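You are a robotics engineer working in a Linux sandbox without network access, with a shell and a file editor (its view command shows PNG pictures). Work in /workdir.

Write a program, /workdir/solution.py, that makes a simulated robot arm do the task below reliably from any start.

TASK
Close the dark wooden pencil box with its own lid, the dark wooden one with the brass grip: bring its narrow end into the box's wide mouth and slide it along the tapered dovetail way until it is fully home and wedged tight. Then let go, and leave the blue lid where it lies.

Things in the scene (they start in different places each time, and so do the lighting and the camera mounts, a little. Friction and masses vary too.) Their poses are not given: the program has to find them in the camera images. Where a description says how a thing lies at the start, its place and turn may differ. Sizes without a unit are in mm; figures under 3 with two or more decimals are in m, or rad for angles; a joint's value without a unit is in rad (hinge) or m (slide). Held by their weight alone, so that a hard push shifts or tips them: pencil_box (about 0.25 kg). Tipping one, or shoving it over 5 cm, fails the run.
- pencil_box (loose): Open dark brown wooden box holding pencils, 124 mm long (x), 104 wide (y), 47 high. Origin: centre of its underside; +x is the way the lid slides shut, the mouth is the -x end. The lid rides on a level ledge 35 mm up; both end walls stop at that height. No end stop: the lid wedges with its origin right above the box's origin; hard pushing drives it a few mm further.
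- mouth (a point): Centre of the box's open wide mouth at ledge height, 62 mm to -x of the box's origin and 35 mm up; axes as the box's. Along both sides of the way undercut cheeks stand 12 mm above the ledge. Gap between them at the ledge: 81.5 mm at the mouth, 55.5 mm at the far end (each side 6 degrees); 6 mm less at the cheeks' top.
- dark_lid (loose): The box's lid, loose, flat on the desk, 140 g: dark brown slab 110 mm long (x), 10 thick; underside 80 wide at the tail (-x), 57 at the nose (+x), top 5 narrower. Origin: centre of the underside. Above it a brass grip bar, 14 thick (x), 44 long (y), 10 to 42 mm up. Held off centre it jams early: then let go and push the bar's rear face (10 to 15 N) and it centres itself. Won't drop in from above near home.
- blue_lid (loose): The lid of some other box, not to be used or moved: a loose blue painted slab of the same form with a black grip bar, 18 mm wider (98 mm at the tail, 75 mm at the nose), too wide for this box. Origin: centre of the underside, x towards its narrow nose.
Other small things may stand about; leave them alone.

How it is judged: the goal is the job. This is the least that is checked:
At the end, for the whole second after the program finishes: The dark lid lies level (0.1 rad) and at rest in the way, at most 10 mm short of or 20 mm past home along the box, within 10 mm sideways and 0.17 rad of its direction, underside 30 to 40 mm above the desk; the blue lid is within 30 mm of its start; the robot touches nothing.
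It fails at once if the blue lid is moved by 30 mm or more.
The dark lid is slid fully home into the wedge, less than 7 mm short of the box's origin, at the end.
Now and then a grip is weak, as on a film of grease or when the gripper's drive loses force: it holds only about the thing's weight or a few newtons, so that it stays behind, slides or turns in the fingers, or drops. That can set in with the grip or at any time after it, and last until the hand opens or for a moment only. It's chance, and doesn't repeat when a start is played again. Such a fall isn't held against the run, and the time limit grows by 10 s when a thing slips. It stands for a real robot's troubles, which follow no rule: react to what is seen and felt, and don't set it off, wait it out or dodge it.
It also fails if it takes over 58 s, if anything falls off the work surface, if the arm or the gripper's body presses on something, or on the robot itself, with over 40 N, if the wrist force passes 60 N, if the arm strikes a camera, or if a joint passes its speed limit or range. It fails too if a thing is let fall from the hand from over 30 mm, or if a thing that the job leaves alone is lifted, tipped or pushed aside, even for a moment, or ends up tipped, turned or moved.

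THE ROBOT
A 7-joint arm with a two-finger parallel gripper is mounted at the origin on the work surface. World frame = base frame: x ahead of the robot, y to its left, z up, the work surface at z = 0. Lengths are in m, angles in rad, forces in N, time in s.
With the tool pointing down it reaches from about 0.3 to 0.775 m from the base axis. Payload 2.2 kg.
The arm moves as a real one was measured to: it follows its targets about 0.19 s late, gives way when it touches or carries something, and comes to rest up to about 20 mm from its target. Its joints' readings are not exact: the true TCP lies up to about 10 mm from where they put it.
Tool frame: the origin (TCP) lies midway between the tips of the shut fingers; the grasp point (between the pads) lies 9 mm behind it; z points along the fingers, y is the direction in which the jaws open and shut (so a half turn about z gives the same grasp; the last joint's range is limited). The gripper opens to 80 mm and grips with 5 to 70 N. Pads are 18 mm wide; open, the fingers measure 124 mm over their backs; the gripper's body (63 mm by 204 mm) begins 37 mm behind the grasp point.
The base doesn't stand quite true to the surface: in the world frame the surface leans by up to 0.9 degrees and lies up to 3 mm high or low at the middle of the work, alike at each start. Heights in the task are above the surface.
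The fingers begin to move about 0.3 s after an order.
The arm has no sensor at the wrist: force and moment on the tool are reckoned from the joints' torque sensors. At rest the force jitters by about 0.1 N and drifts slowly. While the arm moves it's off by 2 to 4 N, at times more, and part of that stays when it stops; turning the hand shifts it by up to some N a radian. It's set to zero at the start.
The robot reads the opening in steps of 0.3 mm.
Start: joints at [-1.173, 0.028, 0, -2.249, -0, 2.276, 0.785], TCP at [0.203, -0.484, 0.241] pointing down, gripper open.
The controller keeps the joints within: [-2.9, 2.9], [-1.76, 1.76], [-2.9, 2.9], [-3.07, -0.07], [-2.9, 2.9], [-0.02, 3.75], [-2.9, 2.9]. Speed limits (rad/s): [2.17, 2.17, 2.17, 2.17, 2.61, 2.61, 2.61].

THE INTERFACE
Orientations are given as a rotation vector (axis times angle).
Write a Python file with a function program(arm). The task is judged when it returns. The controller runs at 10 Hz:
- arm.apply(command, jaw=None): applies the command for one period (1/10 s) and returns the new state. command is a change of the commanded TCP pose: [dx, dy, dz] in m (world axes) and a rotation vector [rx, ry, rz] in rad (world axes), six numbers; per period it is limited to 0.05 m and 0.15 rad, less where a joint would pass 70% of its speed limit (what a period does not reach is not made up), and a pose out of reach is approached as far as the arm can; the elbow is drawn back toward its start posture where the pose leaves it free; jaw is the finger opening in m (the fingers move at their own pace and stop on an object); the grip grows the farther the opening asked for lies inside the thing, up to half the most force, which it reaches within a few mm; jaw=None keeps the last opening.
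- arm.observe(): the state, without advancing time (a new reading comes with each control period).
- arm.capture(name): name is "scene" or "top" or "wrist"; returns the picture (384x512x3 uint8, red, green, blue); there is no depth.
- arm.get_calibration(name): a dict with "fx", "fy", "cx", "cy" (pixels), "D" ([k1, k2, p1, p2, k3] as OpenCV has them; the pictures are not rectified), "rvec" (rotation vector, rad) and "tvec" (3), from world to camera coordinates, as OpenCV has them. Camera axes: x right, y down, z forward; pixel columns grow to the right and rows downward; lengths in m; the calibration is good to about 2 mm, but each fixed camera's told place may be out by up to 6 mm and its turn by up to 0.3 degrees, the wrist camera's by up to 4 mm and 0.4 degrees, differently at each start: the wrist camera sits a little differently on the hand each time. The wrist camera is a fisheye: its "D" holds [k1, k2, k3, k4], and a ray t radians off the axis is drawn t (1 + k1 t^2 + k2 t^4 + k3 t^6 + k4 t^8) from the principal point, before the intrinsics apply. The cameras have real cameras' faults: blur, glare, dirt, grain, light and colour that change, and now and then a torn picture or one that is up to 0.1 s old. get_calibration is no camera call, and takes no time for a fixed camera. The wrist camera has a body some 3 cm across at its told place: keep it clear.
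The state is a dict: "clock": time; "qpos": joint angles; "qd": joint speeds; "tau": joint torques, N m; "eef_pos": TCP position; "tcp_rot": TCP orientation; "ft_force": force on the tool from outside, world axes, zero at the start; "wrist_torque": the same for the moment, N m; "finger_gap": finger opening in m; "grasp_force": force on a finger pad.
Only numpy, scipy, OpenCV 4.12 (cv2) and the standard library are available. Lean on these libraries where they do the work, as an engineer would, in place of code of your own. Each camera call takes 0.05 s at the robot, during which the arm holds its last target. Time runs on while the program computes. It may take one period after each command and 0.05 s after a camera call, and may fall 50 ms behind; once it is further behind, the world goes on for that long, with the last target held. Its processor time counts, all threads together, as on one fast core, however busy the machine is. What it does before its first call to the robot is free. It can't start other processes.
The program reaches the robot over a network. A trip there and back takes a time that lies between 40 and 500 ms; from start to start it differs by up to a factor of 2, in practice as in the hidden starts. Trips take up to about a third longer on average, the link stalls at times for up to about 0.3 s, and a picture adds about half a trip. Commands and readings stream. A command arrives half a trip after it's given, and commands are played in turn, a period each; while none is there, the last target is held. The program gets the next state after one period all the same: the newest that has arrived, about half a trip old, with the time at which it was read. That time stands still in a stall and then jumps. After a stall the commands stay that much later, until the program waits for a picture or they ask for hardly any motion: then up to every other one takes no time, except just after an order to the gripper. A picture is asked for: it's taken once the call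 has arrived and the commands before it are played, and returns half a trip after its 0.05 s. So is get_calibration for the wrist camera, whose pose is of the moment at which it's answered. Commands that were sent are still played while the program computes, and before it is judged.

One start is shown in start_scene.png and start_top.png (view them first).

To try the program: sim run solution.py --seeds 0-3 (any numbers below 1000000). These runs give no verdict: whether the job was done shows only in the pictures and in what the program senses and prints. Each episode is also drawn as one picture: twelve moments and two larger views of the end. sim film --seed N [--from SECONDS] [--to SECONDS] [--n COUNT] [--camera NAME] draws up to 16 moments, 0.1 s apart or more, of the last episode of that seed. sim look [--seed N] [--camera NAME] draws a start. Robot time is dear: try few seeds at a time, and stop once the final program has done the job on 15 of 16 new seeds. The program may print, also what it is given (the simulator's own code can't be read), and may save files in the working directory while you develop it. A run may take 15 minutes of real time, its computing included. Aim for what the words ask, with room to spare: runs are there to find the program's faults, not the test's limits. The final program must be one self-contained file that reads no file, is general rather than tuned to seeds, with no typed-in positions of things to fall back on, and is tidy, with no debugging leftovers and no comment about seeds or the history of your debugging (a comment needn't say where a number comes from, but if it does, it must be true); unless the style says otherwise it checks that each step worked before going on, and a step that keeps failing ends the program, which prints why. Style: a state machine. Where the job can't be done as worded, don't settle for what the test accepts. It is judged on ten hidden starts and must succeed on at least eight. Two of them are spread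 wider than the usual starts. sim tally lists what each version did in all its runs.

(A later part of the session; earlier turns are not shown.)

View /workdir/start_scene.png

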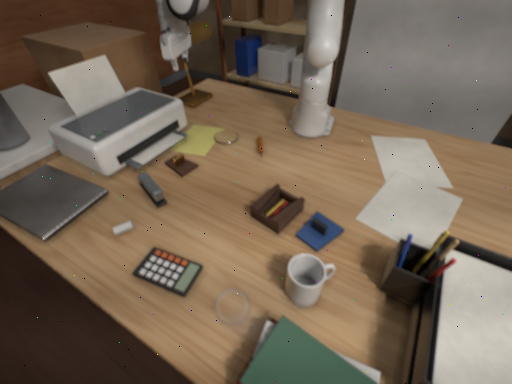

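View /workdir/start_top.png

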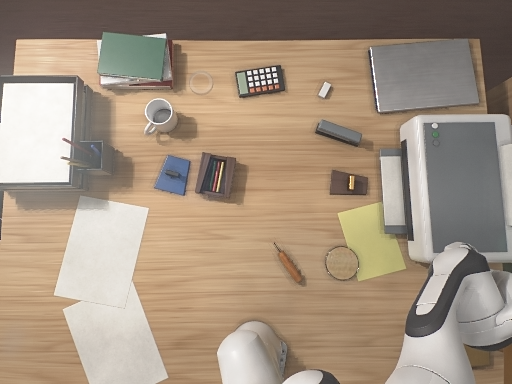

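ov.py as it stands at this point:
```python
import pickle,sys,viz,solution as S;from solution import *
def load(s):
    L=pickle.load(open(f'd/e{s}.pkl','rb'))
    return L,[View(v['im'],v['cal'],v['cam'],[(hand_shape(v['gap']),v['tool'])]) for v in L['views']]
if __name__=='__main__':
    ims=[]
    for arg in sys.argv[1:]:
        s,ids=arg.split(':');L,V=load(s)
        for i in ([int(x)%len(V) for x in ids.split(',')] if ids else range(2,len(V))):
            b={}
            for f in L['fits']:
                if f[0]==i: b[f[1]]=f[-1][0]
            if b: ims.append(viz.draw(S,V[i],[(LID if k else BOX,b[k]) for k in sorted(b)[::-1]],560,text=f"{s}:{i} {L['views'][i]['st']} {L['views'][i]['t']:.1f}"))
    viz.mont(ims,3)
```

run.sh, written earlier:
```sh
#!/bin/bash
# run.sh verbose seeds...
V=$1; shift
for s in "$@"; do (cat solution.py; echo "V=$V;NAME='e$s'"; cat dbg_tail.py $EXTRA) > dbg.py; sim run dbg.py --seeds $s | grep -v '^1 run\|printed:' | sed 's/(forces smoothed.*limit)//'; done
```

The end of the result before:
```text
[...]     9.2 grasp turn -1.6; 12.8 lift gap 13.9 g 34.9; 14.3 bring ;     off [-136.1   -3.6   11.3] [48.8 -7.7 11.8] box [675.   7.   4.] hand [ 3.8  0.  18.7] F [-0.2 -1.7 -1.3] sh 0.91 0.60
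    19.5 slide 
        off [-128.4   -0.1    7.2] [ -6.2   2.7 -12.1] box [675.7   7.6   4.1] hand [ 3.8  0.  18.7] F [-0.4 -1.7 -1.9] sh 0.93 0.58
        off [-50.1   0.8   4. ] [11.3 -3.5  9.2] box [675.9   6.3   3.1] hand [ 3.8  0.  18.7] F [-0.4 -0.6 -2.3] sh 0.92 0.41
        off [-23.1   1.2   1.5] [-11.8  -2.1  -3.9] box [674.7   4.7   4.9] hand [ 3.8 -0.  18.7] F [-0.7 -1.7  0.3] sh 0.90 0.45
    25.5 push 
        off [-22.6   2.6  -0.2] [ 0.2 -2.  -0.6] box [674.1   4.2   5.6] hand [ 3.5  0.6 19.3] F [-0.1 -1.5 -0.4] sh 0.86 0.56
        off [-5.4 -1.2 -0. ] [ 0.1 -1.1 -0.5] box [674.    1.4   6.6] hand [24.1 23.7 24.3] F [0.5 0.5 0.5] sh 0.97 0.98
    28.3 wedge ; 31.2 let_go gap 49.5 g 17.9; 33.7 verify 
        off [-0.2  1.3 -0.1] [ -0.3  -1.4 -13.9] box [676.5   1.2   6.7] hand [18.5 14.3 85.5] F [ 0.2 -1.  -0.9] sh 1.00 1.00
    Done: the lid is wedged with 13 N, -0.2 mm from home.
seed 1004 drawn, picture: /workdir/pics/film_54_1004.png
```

```bash
cd /workdir; python3 - <<'E'
from ov import *
for s in (8,9,10,12):
    L,V=load(s);o=[]
    for i,isl,g,re,sp,ot,(T,sc,sh) in L['fits']:
        if isl and L['views'][i]['st']=='slide':
            f=track(V[i],LID,g,re,sp,[(BOX,ot[0])]);h=inv(L['views'][i]['tool']);o.append('%.0f>%.0f/%.0f'%tuple((h@X)[2,3]*1e3 for X in(g[0],T,f.pose)))
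    print(s,*o)
E
sim run solution.py --seeds 2000-2007 | sed 's/(forces smoothed.*limit)//' | grep -v printed:
```

```text
8 16>16/16 16>19/19 19>19/19 19>21/19
9 18>19/19 18>19/19 18>24/24
10 19>33/33 21>21/21 21>22/22 21>24/21
12 17>16/16 17>28/28 28>28/28 28>28/28 28>27/27
seed 2000: ran (26.21 s, 2.95 s of it while the program computed)
  peaks : {'wrist_N': 1.23, 'joint_speed': 0.47}
    10.0 s, grasp: the lid is not where it was expected
    13.5 s, grasp: the lid is not where it was expected
    17.6 s, grasp: the lid is not where it was expected
    21.7 s, grasp: the lid is not where it was expected
    Giving up: 'grasp' keeps failing (grasp: the lid is not where it was expected).
seed 2001: ran (35.8 s, 2.48 s of it while the program computed)
  peaks : {'wrist_N': 25.44, 'joint_speed': 0.54}
    Done: the lid is wedged with 11 N, +0.2 mm from home.
seed 2002: ran (31.66 s, 2.38 s of it while the program computed)
  peaks : {'wrist_N': 26.65, 'joint_speed': 0.37}
    Done: the lid is wedged with 16 N, +0.1 mm from home.
seed 2003: ran (42.93 s, 2.87 s of it while the program computed)
  peaks : {'wrist_N': 28.01, 'joint_speed': 0.52}
    11.1 s, grasp: the hand met an obstacle
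    16.8 s, grasp: the hand met an obstacle
    Done: the lid is wedged with 15 N, -0.0 mm from home.
seed 2004: ran (35.76 s, 2.48 s of it while the program computed)
  peaks : {'wrist_N': 28.89, 'joint_speed': 0.52}
    Done: the lid is wedged with 20 N, -1.0 mm from home.
seed 2005: ran (34.22 s, 2.42 s of it while the program computed)
  peaks : {'wrist_N': 26.43, 'joint_speed': 0.4}
    Done: the lid is wedged with 11 N, +0.5 mm from home.
seed 2006: ran (52.63 s, 3.71 s of it while the program computed)
  peaks : {'wrist_N': 9.79, 'joint_speed': 0.37}
    23.4 s, slide: the lid does not line up with the way
    32.7 s, slide: the lid does not line up with the way
    41.9 s, slide: the lid does not line up with the way
    51.2 s, slide: the lid does not line up with the way
    Giving up: no time for another try (slide: the lid does not line up with the way).
seed 2007: ran (33.36 s, 2.53 s of it while the program computed)
  peaks : {'wrist_N': 26.96, 'joint_speed': 0.34}
    Done: the lid is wedged with 15 N, -0.0 mm from home.
seed 2000 drawn, picture: /workdir/pics/film_62_2000.png
seed 2001 drawn, picture: /workdir/pics/film_62_2001.png
seed 2002 drawn, picture: /workdir/pics/film_62_2002.png
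seed 2003 drawn, picture: /workdir/pics/film_62_2003.png
seed 2004 drawn, picture: /workdir/pics/film_62_2004.png
seed 2005 drawn, picture: /workdir/pics/film_62_2005.png
seed 2006 drawn, picture: /workdir/pics/film_62_2006.png
seed 2007 drawn, picture: /workdir/pics/film_62_2007.png
8 run
```

```bash
cd /workdir; EXTRA=stop.py ./run.sh 1 2000 2003 2006 | cut -c1-200; python3 ov.py 2000:3,4,5 2003:3,4,5 2006:2,6,7,8,9,10
```

View /workdir/m.png

```text
seed 2000: ran (11.26 s, 1.77 s of it while the program computed)
  peaks : {'wrist_N': 1.18, 'joint_speed': 0.47}
    0.0 find_things 
    0.3 inspect_box 
          settle 4.3 [  1.7   0.6  -4.6  29.8 -10.   -6.9] F [ 3.4 -1.5  0.1] gap 5.9 g 0
          v2 box [606.7  23.8   4.7] [-3.4  5.2] yaw 0.018 sc 0.36 sh 0.85
          v2 box [606.7  23.6   4.7] [-6.2  9.1] yaw 0.018 sc 0.36 sh 0.85
    4.4 inspect_lid 
          settle 6.5 [  2.   -0.8  -2.2 -11.8 -10.3  14. ] F [ 3.2 -0.4  0.4] gap 5.9 g 0
          v3 lid [533.3 141.7   8. ] [-2.5 -0.9] yaw -2.401 sc 0.45 sh 0.85
          v3 lid [533.3 141.5   8.5] [-4.5 -0.7] yaw -2.402 sc 0.46 sh 0.85
          settle 8.2 [-0.6 -0.3 -5.   0.5  0.7  4.9] F [ 1.  -1.1  0.8] gap 5.9 g 0
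          v4 lid [535.5 140.6   5.9] [-3.8 -5.8] yaw -2.440 sc 0.39 sh 0.69
          v4 lid [535.6 140.4   6.5] [ -6.6 -11.4] yaw -2.439 sc 0.39 sh 0.69
          v4 lid [533.  143.2   6.1] [-34.4  10.7] yaw -2.402 sc 0.40 sh 0.69
        cloud 909 [0, 0, 0, 0] 0.10
    8.3 grasp turn 1.6
          settle 9.7 [-4.  -2.4 -6.6 -7.4 -5.8 11.7] F [ 3.6 -1.3  0.3] gap 50.1 g 0
          v5 lid [531.2 146.    7. ] [-14.1 -13.4] yaw -2.408 sc 0.17 sh 0.42
          v6 lid [534.2 142.6   7.6] [ -8.6 -14.8] yaw -2.438 sc 0.17 sh 0.45
    9.9 s, grasp: the lid is not where it was expected
seed 2000 drawn, picture: /workdir/pics/film_63_2000.png
seed 2003: ran (14.86 s, 1.86 s of it while the program computed)
  peaks : {'wrist_N': 31.38, 'joint_speed': 0.52}
    0.0 find_things 
    0.3 inspect_box 
          settle 4.2 [-0.6  1.1 -2.4 36.4 -3.1 -3.7] F [ 0.7 -3.6 -1. ] gap 5.9 g 0
          v2 box [538.2 -10.7  -1.4] [-1.5 -0.1] yaw 0.364 sc 0.50 sh 0.89
          v2 box [538.3 -10.7  -1.5] [-2.8  0.2] yaw 0.365 sc 0.50 sh 0.90
    4.4 inspect_lid 
          settle 6.8 [  0.2  -0.9  -4.5  20.9 -21.9   8.4] F [0.1 0.1 0.3] gap 5.9 g 0
          v3 lid [614.7 269.7  14.1] [10.6 16.6] yaw 0.708 sc 0.49 sh 0.81
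          v3 lid [614.2 269.3  14.7] [14.7 32.4] yaw 0.710 sc 0.51 sh 0.80
          v3 lid [613.8 268.8  13.2] [ 5.  84.2] yaw 0.718 sc 0.58 sh 0.80
          settle 8.6 [  1.   -1.1  -5.3  10.8 -29.2   6.4] F [-0.1 -0.8  0.1] gap 5.9 g 0
          v4 lid [615.4 274.1   4.1] [-0.5 17.4] yaw 0.714 sc 0.65 sh 0.98
          v4 lid [615.4 274.    4.4] [-4.3 30.2] yaw 0.716 sc 0.67 sh 0.98
        cloud 1585 [12, 12, 0, 0] 0.10
    8.8 grasp turn -1.6
          settle 10.4 [ -0.1  -1.2  -5.5  17.8 -27.8  11.3] F [-0.1 -1.3 -0.3] gap 50.1 g 0
          v5 lid [613.7 276.7   2.7] [-22.6  23.3] yaw 0.714 sc 0.61 sh 0.94
          settle 11.6 [  6.5   1.4  26.3  12.8 -28.5   3.6] F [-2.2 -2.7 12.1] gap 50.1 g 0
          settle 12.5 [  9.7   3.8  25.   19.8 -32.   -5.1] F [-4.8 -4.8 24.4] gap 50.1 g 0
    13.5 s, grasp: the fingers did not close on the bar
seed 2003 drawn, picture: /workdir/pics/film_64_2003.png
seed 2006: ran (33.62 s, 2.64 s of it while the program computed)
  peaks : {'wrist_N': 27.27, 'joint_speed': 0.37}
    0.0 find_things 
    0.3 inspect_box 
          settle 4.3 [  2.2   0.7  -4.8  29.6 -12.1  -7.3] F [-0.8 -0.6  0.9] gap 5.9 g 0
          v2 box [605.9  22.2   1.7] [-0.6 -2. ] yaw -0.089 sc 0.45 sh 0.74
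          v2 box [605.9  22.3   1.8] [-0.7 -4.4] yaw -0.089 sc 0.45 sh 0.74
    4.4 inspect_lid 
          settle 6.4 [ 0.9 -0.5 -3.7 15.7 -7.1  5.9] F [-0.6 -0.3  0.5] gap 5.9 g 0
          v3 lid [554.7 202.5   3.5] [-3.4  5.2] yaw 1.606 sc 0.55 sh 0.79
          v3 lid [554.8 202.    5. ] [-5.5 10.8] yaw 1.609 sc 0.55 sh 0.80
          v3 lid [556.9 199.6  17.9] [-387.8   27.6] yaw 1.603 sc 0.57 sh 0.81
          settle 8.2 [ 0.5 -0.2 -5.  25.9  0.8  5.7] F [-0.6 -0.  -0.3] gap 5.9 g 0
          v4 lid [554.7 201.5   3.7] [0.7 7.2] yaw 1.634 sc 0.63 sh 0.87
          v4 lid [554.8 201.4   4.1] [ 1.7 11.8] yaw 1.635 sc 0.64 sh 0.87
        cloud 990 [0, 0, 0, 0] 0.13
    8.3 grasp turn -1.6
          settle 9.9 [  0.1   0.9  -5.1  25.4  -0.8 -15.1] F [-1.  -0.9 -0.7] gap 50.1 g 0
          v5 lid [553.4 203.    4.9] [-10.2  18.8] yaw 1.639 sc 0.52 sh 0.71
          settle 11.5 [-0.8 -0.1  1.2  3.4  1.3  4.5] F [-2.  -1.1 -0. ] gap 50.1 g 0
    12.4 lift gap 13.9 g 34.7
          settle 13.8 [ 1.6 -1.   0.6 -5.9 -3.3 15.7] F [-1.1 -1.  -1.4] gap 13.9 g 35
          v6 lid [555.2 205.3  59.9] [-20.7  20.2] yaw 1.648 sc 0.61 sh 0.87
    13.9 bring 
          settle 16.9 [ -3.4  -2.2  -0.6 -41.3  36.9  30.8] F [ 1.4 -1.9 -2. ] gap 13.9 g 35
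          v7 lid [467.7  31.7  48.2] [35.2 61.2] yaw -0.048 sc 0.49 sh 0.69
          v7 box [605.5  23.5   4.4] [-0.3 -4.2] yaw -0.059 sc 0.41 sh 0.63
        off [-138.7    0.4    8.7] [-37.3  33.6  -1.7] box [605.5  23.5   4.4] hand [ 0.5  0.  19.5] F [ 1.7 -2.3 -1.5] sh 0.69 0.63
    17.2 slide 
          settle 18.1 [ -0.5  -0.7   0.7  -7.8  -0.2 -11.7] F [ 1.2 -0.8 -1.5] gap 13.9 g 35
          v8 lid [477.4  31.5  45.2] [-3.7 -4.1] yaw -0.068 sc 0.53 sh 0.71
          v8 box [607.3  24.7   3.4] [ 0.  -4.2] yaw -0.055 sc 0.43 sh 0.70
        off [-130.2   -0.9    7.6] [ -5.9  -1.2 -15.5] box [607.3  24.7   3.4] hand [ 0.5  0.  19.5] F [ 1.  -1.  -1.7] sh 0.71 0.70
          settle 20.5 [ 1.4  1.1 -0.8 11.  -2.5 -9.9] F [ 1.6 -1.2 -1.1] gap 13.9 g 35
          v9 lid [558.7  29.5  39.4] [ -5.9 -34.3] yaw -0.067 sc 0.62 sh 0.83
          v9 box [605.5  20.6   3.6] [-0.2 -4.1] yaw -0.050 sc 0.36 sh 0.66
        off [-47.    5.9   2.1] [ 11.4  -1.7 -13.6] box [605.5  20.6   3.6] hand [ 0.5 -0.  19.5] F [ 1.4 -1.  -0.9] sh 0.83 0.66
          settle 21.5 [ 2.7 -0.  -0.8 -2.8 -1.6  5.4] F [ 1.6 -3.1 -0.6] gap 13.9 g 35
          v10 lid [558.7  25.6  40.3] [-2.3  2.2] yaw -0.046 sc 0.66 sh 0.82
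          v10 box [604.7  20.3   4.4] [-0.2 -3.9] yaw -0.053 sc 0.33 sh 0.66
        off [-46.5   0.1   1.4] [-3.3 -1.7  9.9] box [604.7  20.3   4.4] hand [ 0.5  0.  19.5] F [ 1.9 -2.7 -0.9] sh 0.82 0.66
          settle 22.7 [-2.7 -1.2  0.4  0.9  1.9  3.4] F [ 0.6 -1.7 -1.2] gap 13.9 g 35
          v11 lid [578.2  19.7  39.1] [  0.3 -17.9] yaw -0.046 sc 0.62 sh 0.83
          v11 box [605.5  20.4   4.2] [-0.1 -3.3] yaw -0.058 sc 0.30 sh 0.57
        off [-27.5  -1.6   0.7] [2.2 1.8 7.6] box [605.5  20.4   4.2] hand [ 0.5  0.  19.5] F [ 1.1 -1.5 -1.4] sh 0.83 0.57
    23.8 push 
          v12 box [606.   22.5   1.8] [-0.2 -2.9] yaw -0.052 sc 0.34 sh 0.55
          v12 lid [577.9  20.8  36.5] [-2.6 -2.9] yaw -0.042 sc 0.54 sh 0.71
          v12 box [606.2  22.7   1.4] [-0.2 -2.6] yaw -0.051 sc 0.34 sh 0.52
        off [-28.1  -3.3   0.1] [ 0.5 -2.4  8.9] box [606.2  22.7   1.4] hand [ 0.3  1.8 23.9] F [ 1.1 -2.4 -0.2] sh 0.71 0.52
          settle 25.2 [ -0.9   2.5   1.2  -1.6  -1.5 -10.4] F [ 0.5 -1.   0.8] gap 60.1 g 0
          settle 26.7 [-1.6 -0.2  1.3 -5.8  1.5  4.3] F [-2.   1.4  1.6] gap 60.1 g 1
          v13 box [605.   18.5   2.9] [-0.6 -2.7] yaw -0.053 sc 0.48 sh 0.71
          v13 lid [600.6  18.2  37.9] [-0.6 -2.9] yaw -0.047 sc 0.62 sh 0.81
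          v13 box [605.   18.5   3. ] [-1.  -2.8] yaw -0.054 sc 0.47 sh 0.70
        off [-4.4 -0.4 -0.1] [0.1 0.4 6.8] box [605.   18.5   3. ] hand [25.  23.9 24.1] F [-1.9  1.2  1.2] sh 0.81 0.70
    26.8 wedge 
          settle 28.0 [-2.1  0.  -0.6 -2.3  3.6  2.9] F [-5.   0.1 25.1] gap 59.9 g 12
    29.5 let_go gap 50.6 g 19.6
          settle 32.0 [ 3.9 -3.1 -0.1 -3.5 -6.9 -0. ] F [ 0.9 -1.9  0.4] gap 80.0 g 0
    32.0 verify 
          v14 box [609.1  18.9   1.7] [-1.1 -2.7] yaw -0.107 sc 0.49 sh 0.79
          v14 lid [608.4  18.7  36.7] [-2.8 -2.3] yaw -0.118 sc 0.62 sh 0.87
          v14 box [609.   18.9   1.5] [-1.2 -2.5] yaw -0.104 sc 0.49 sh 0.78
        off [-0.5 -0.2  0.1] [ -0.1  -1.6 -13.9] box [609.   18.9   1.5] hand [19.6 13.9 87.4] F [ 1.1 -1.7  0.3] sh 0.87 0.78
    Done: the lid is wedged with 14 N, -0.5 mm from home.
seed 2006 drawn, picture: /workdir/pics/film_65_2006.png
```

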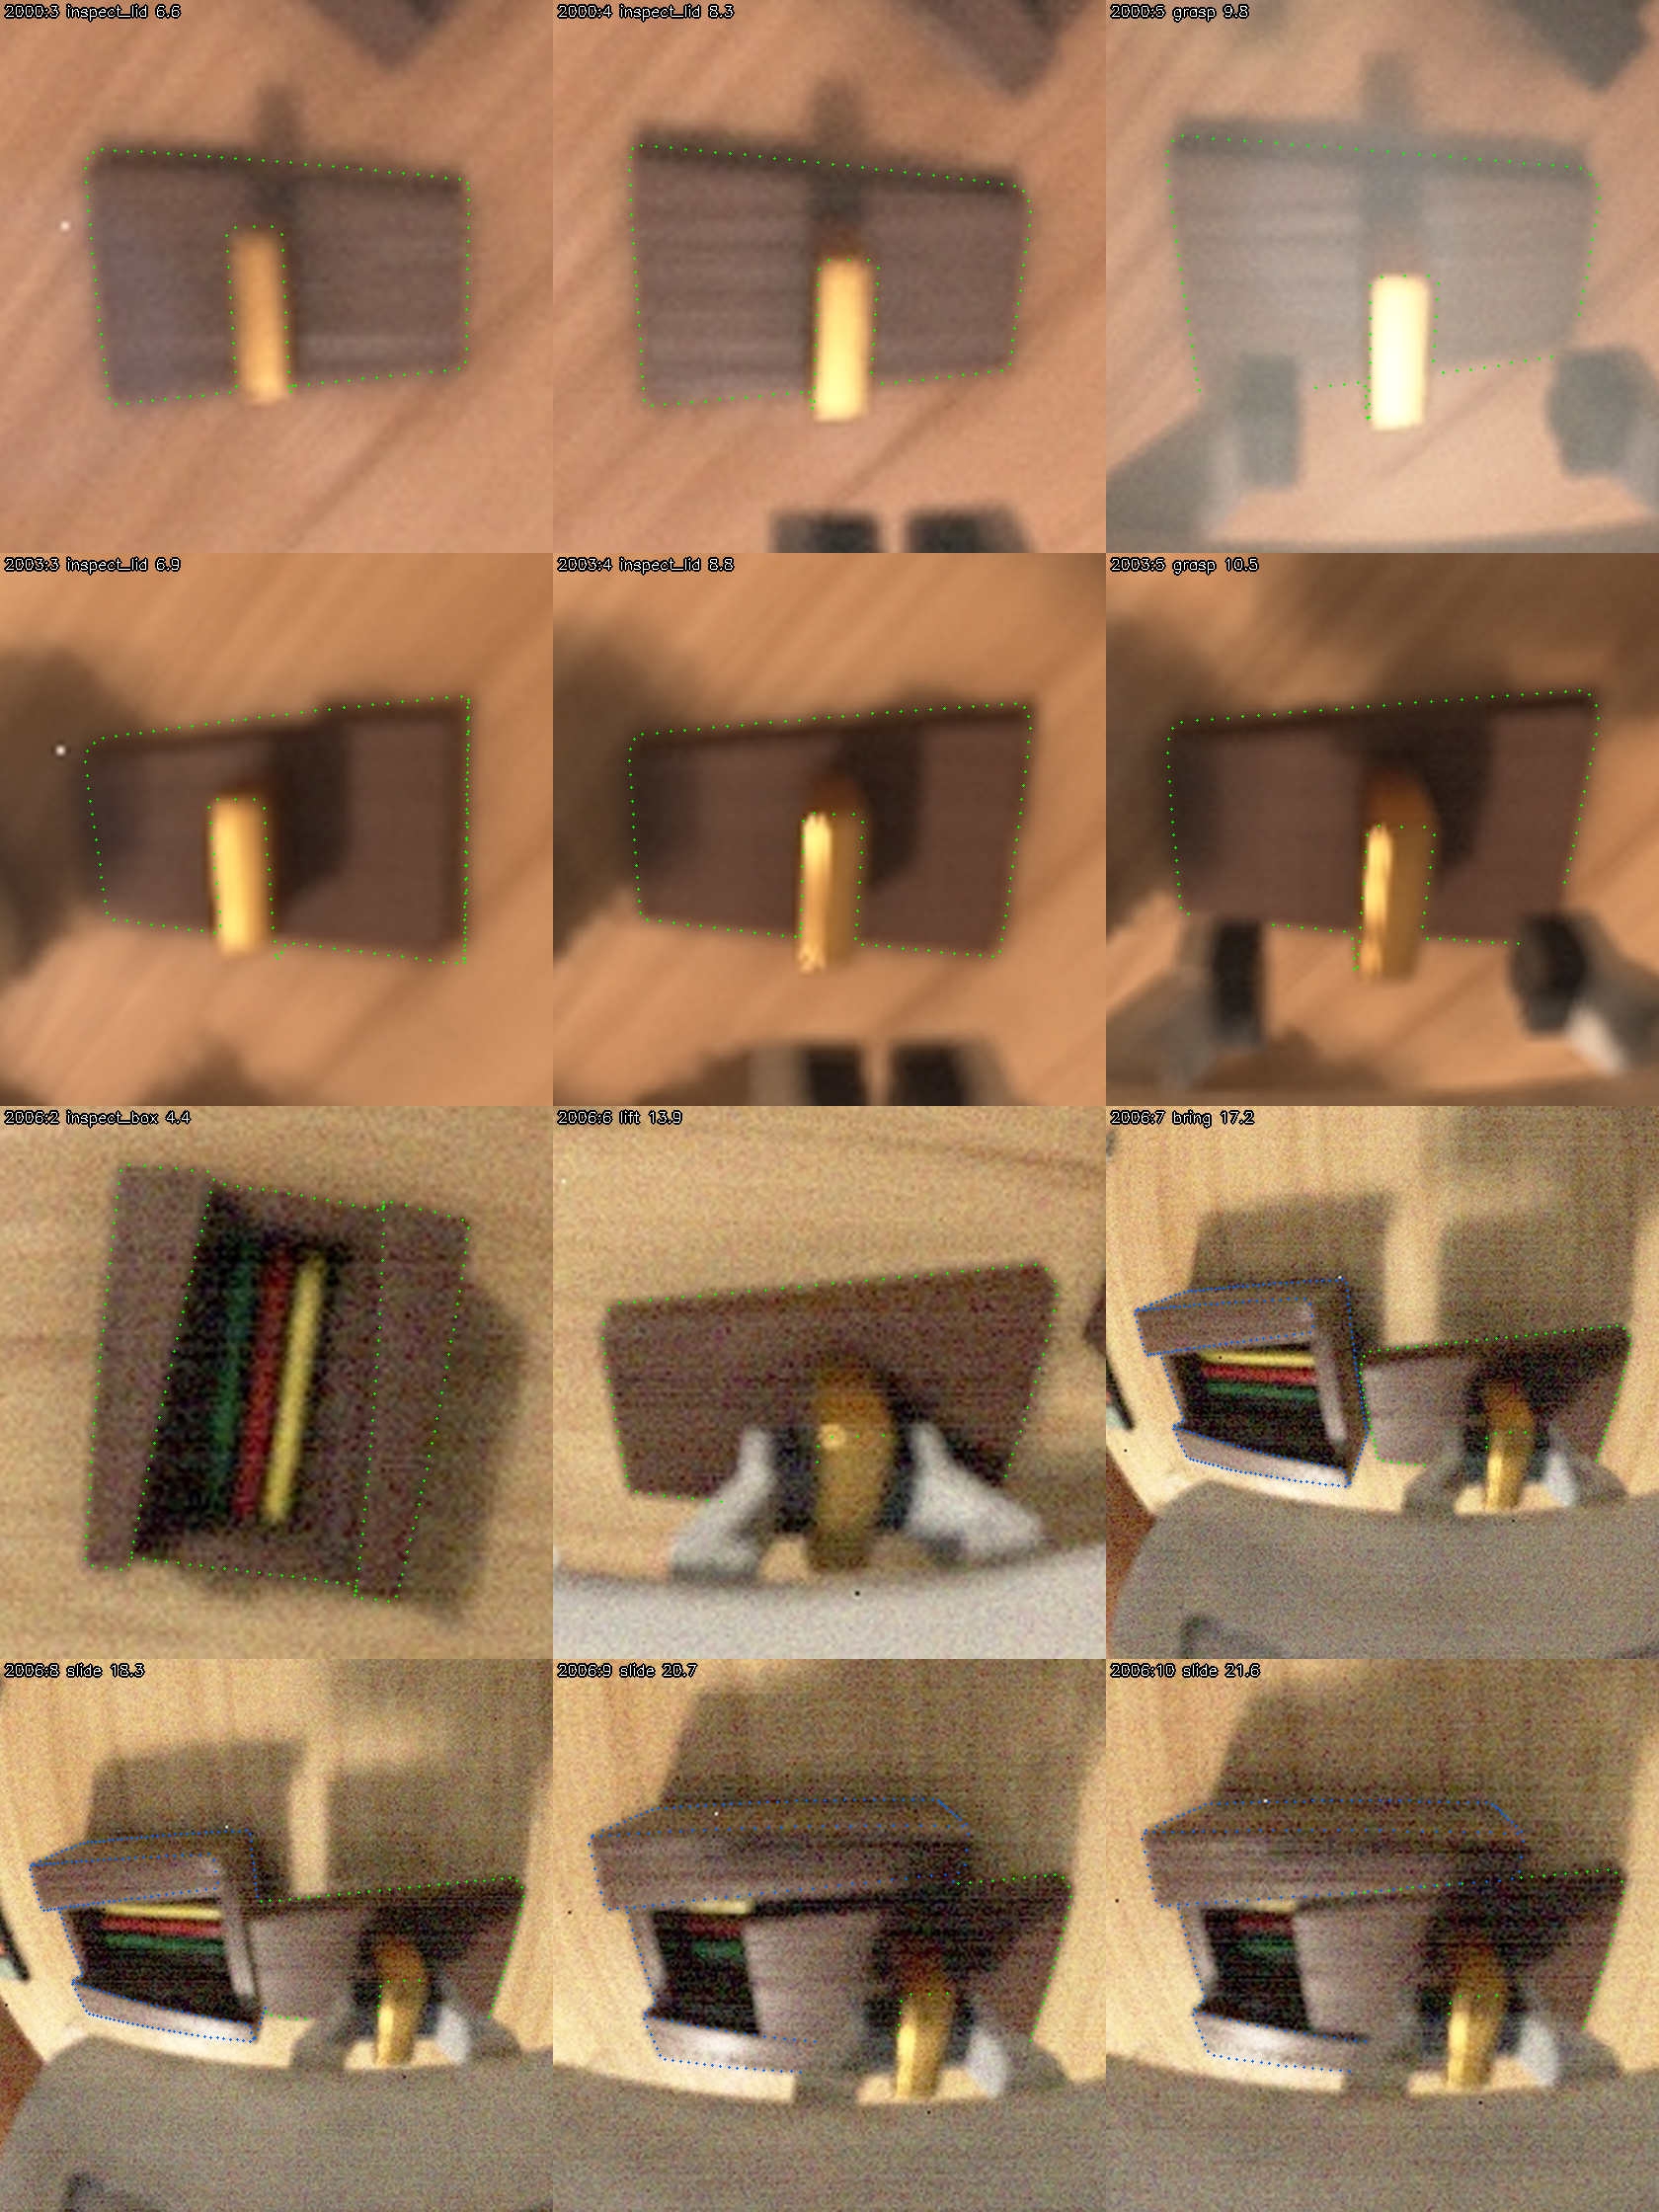

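```bash
cd /workdir; python3 -c "
import cv2,numpy as np
a=cv2.imread('pics/film_62_2006.png');b=cv2.imread('pics/film_64_2003.png');cv2.imwrite('m.png',np.vstack([a,b[675:]]))"
```

View /workdir/m.png

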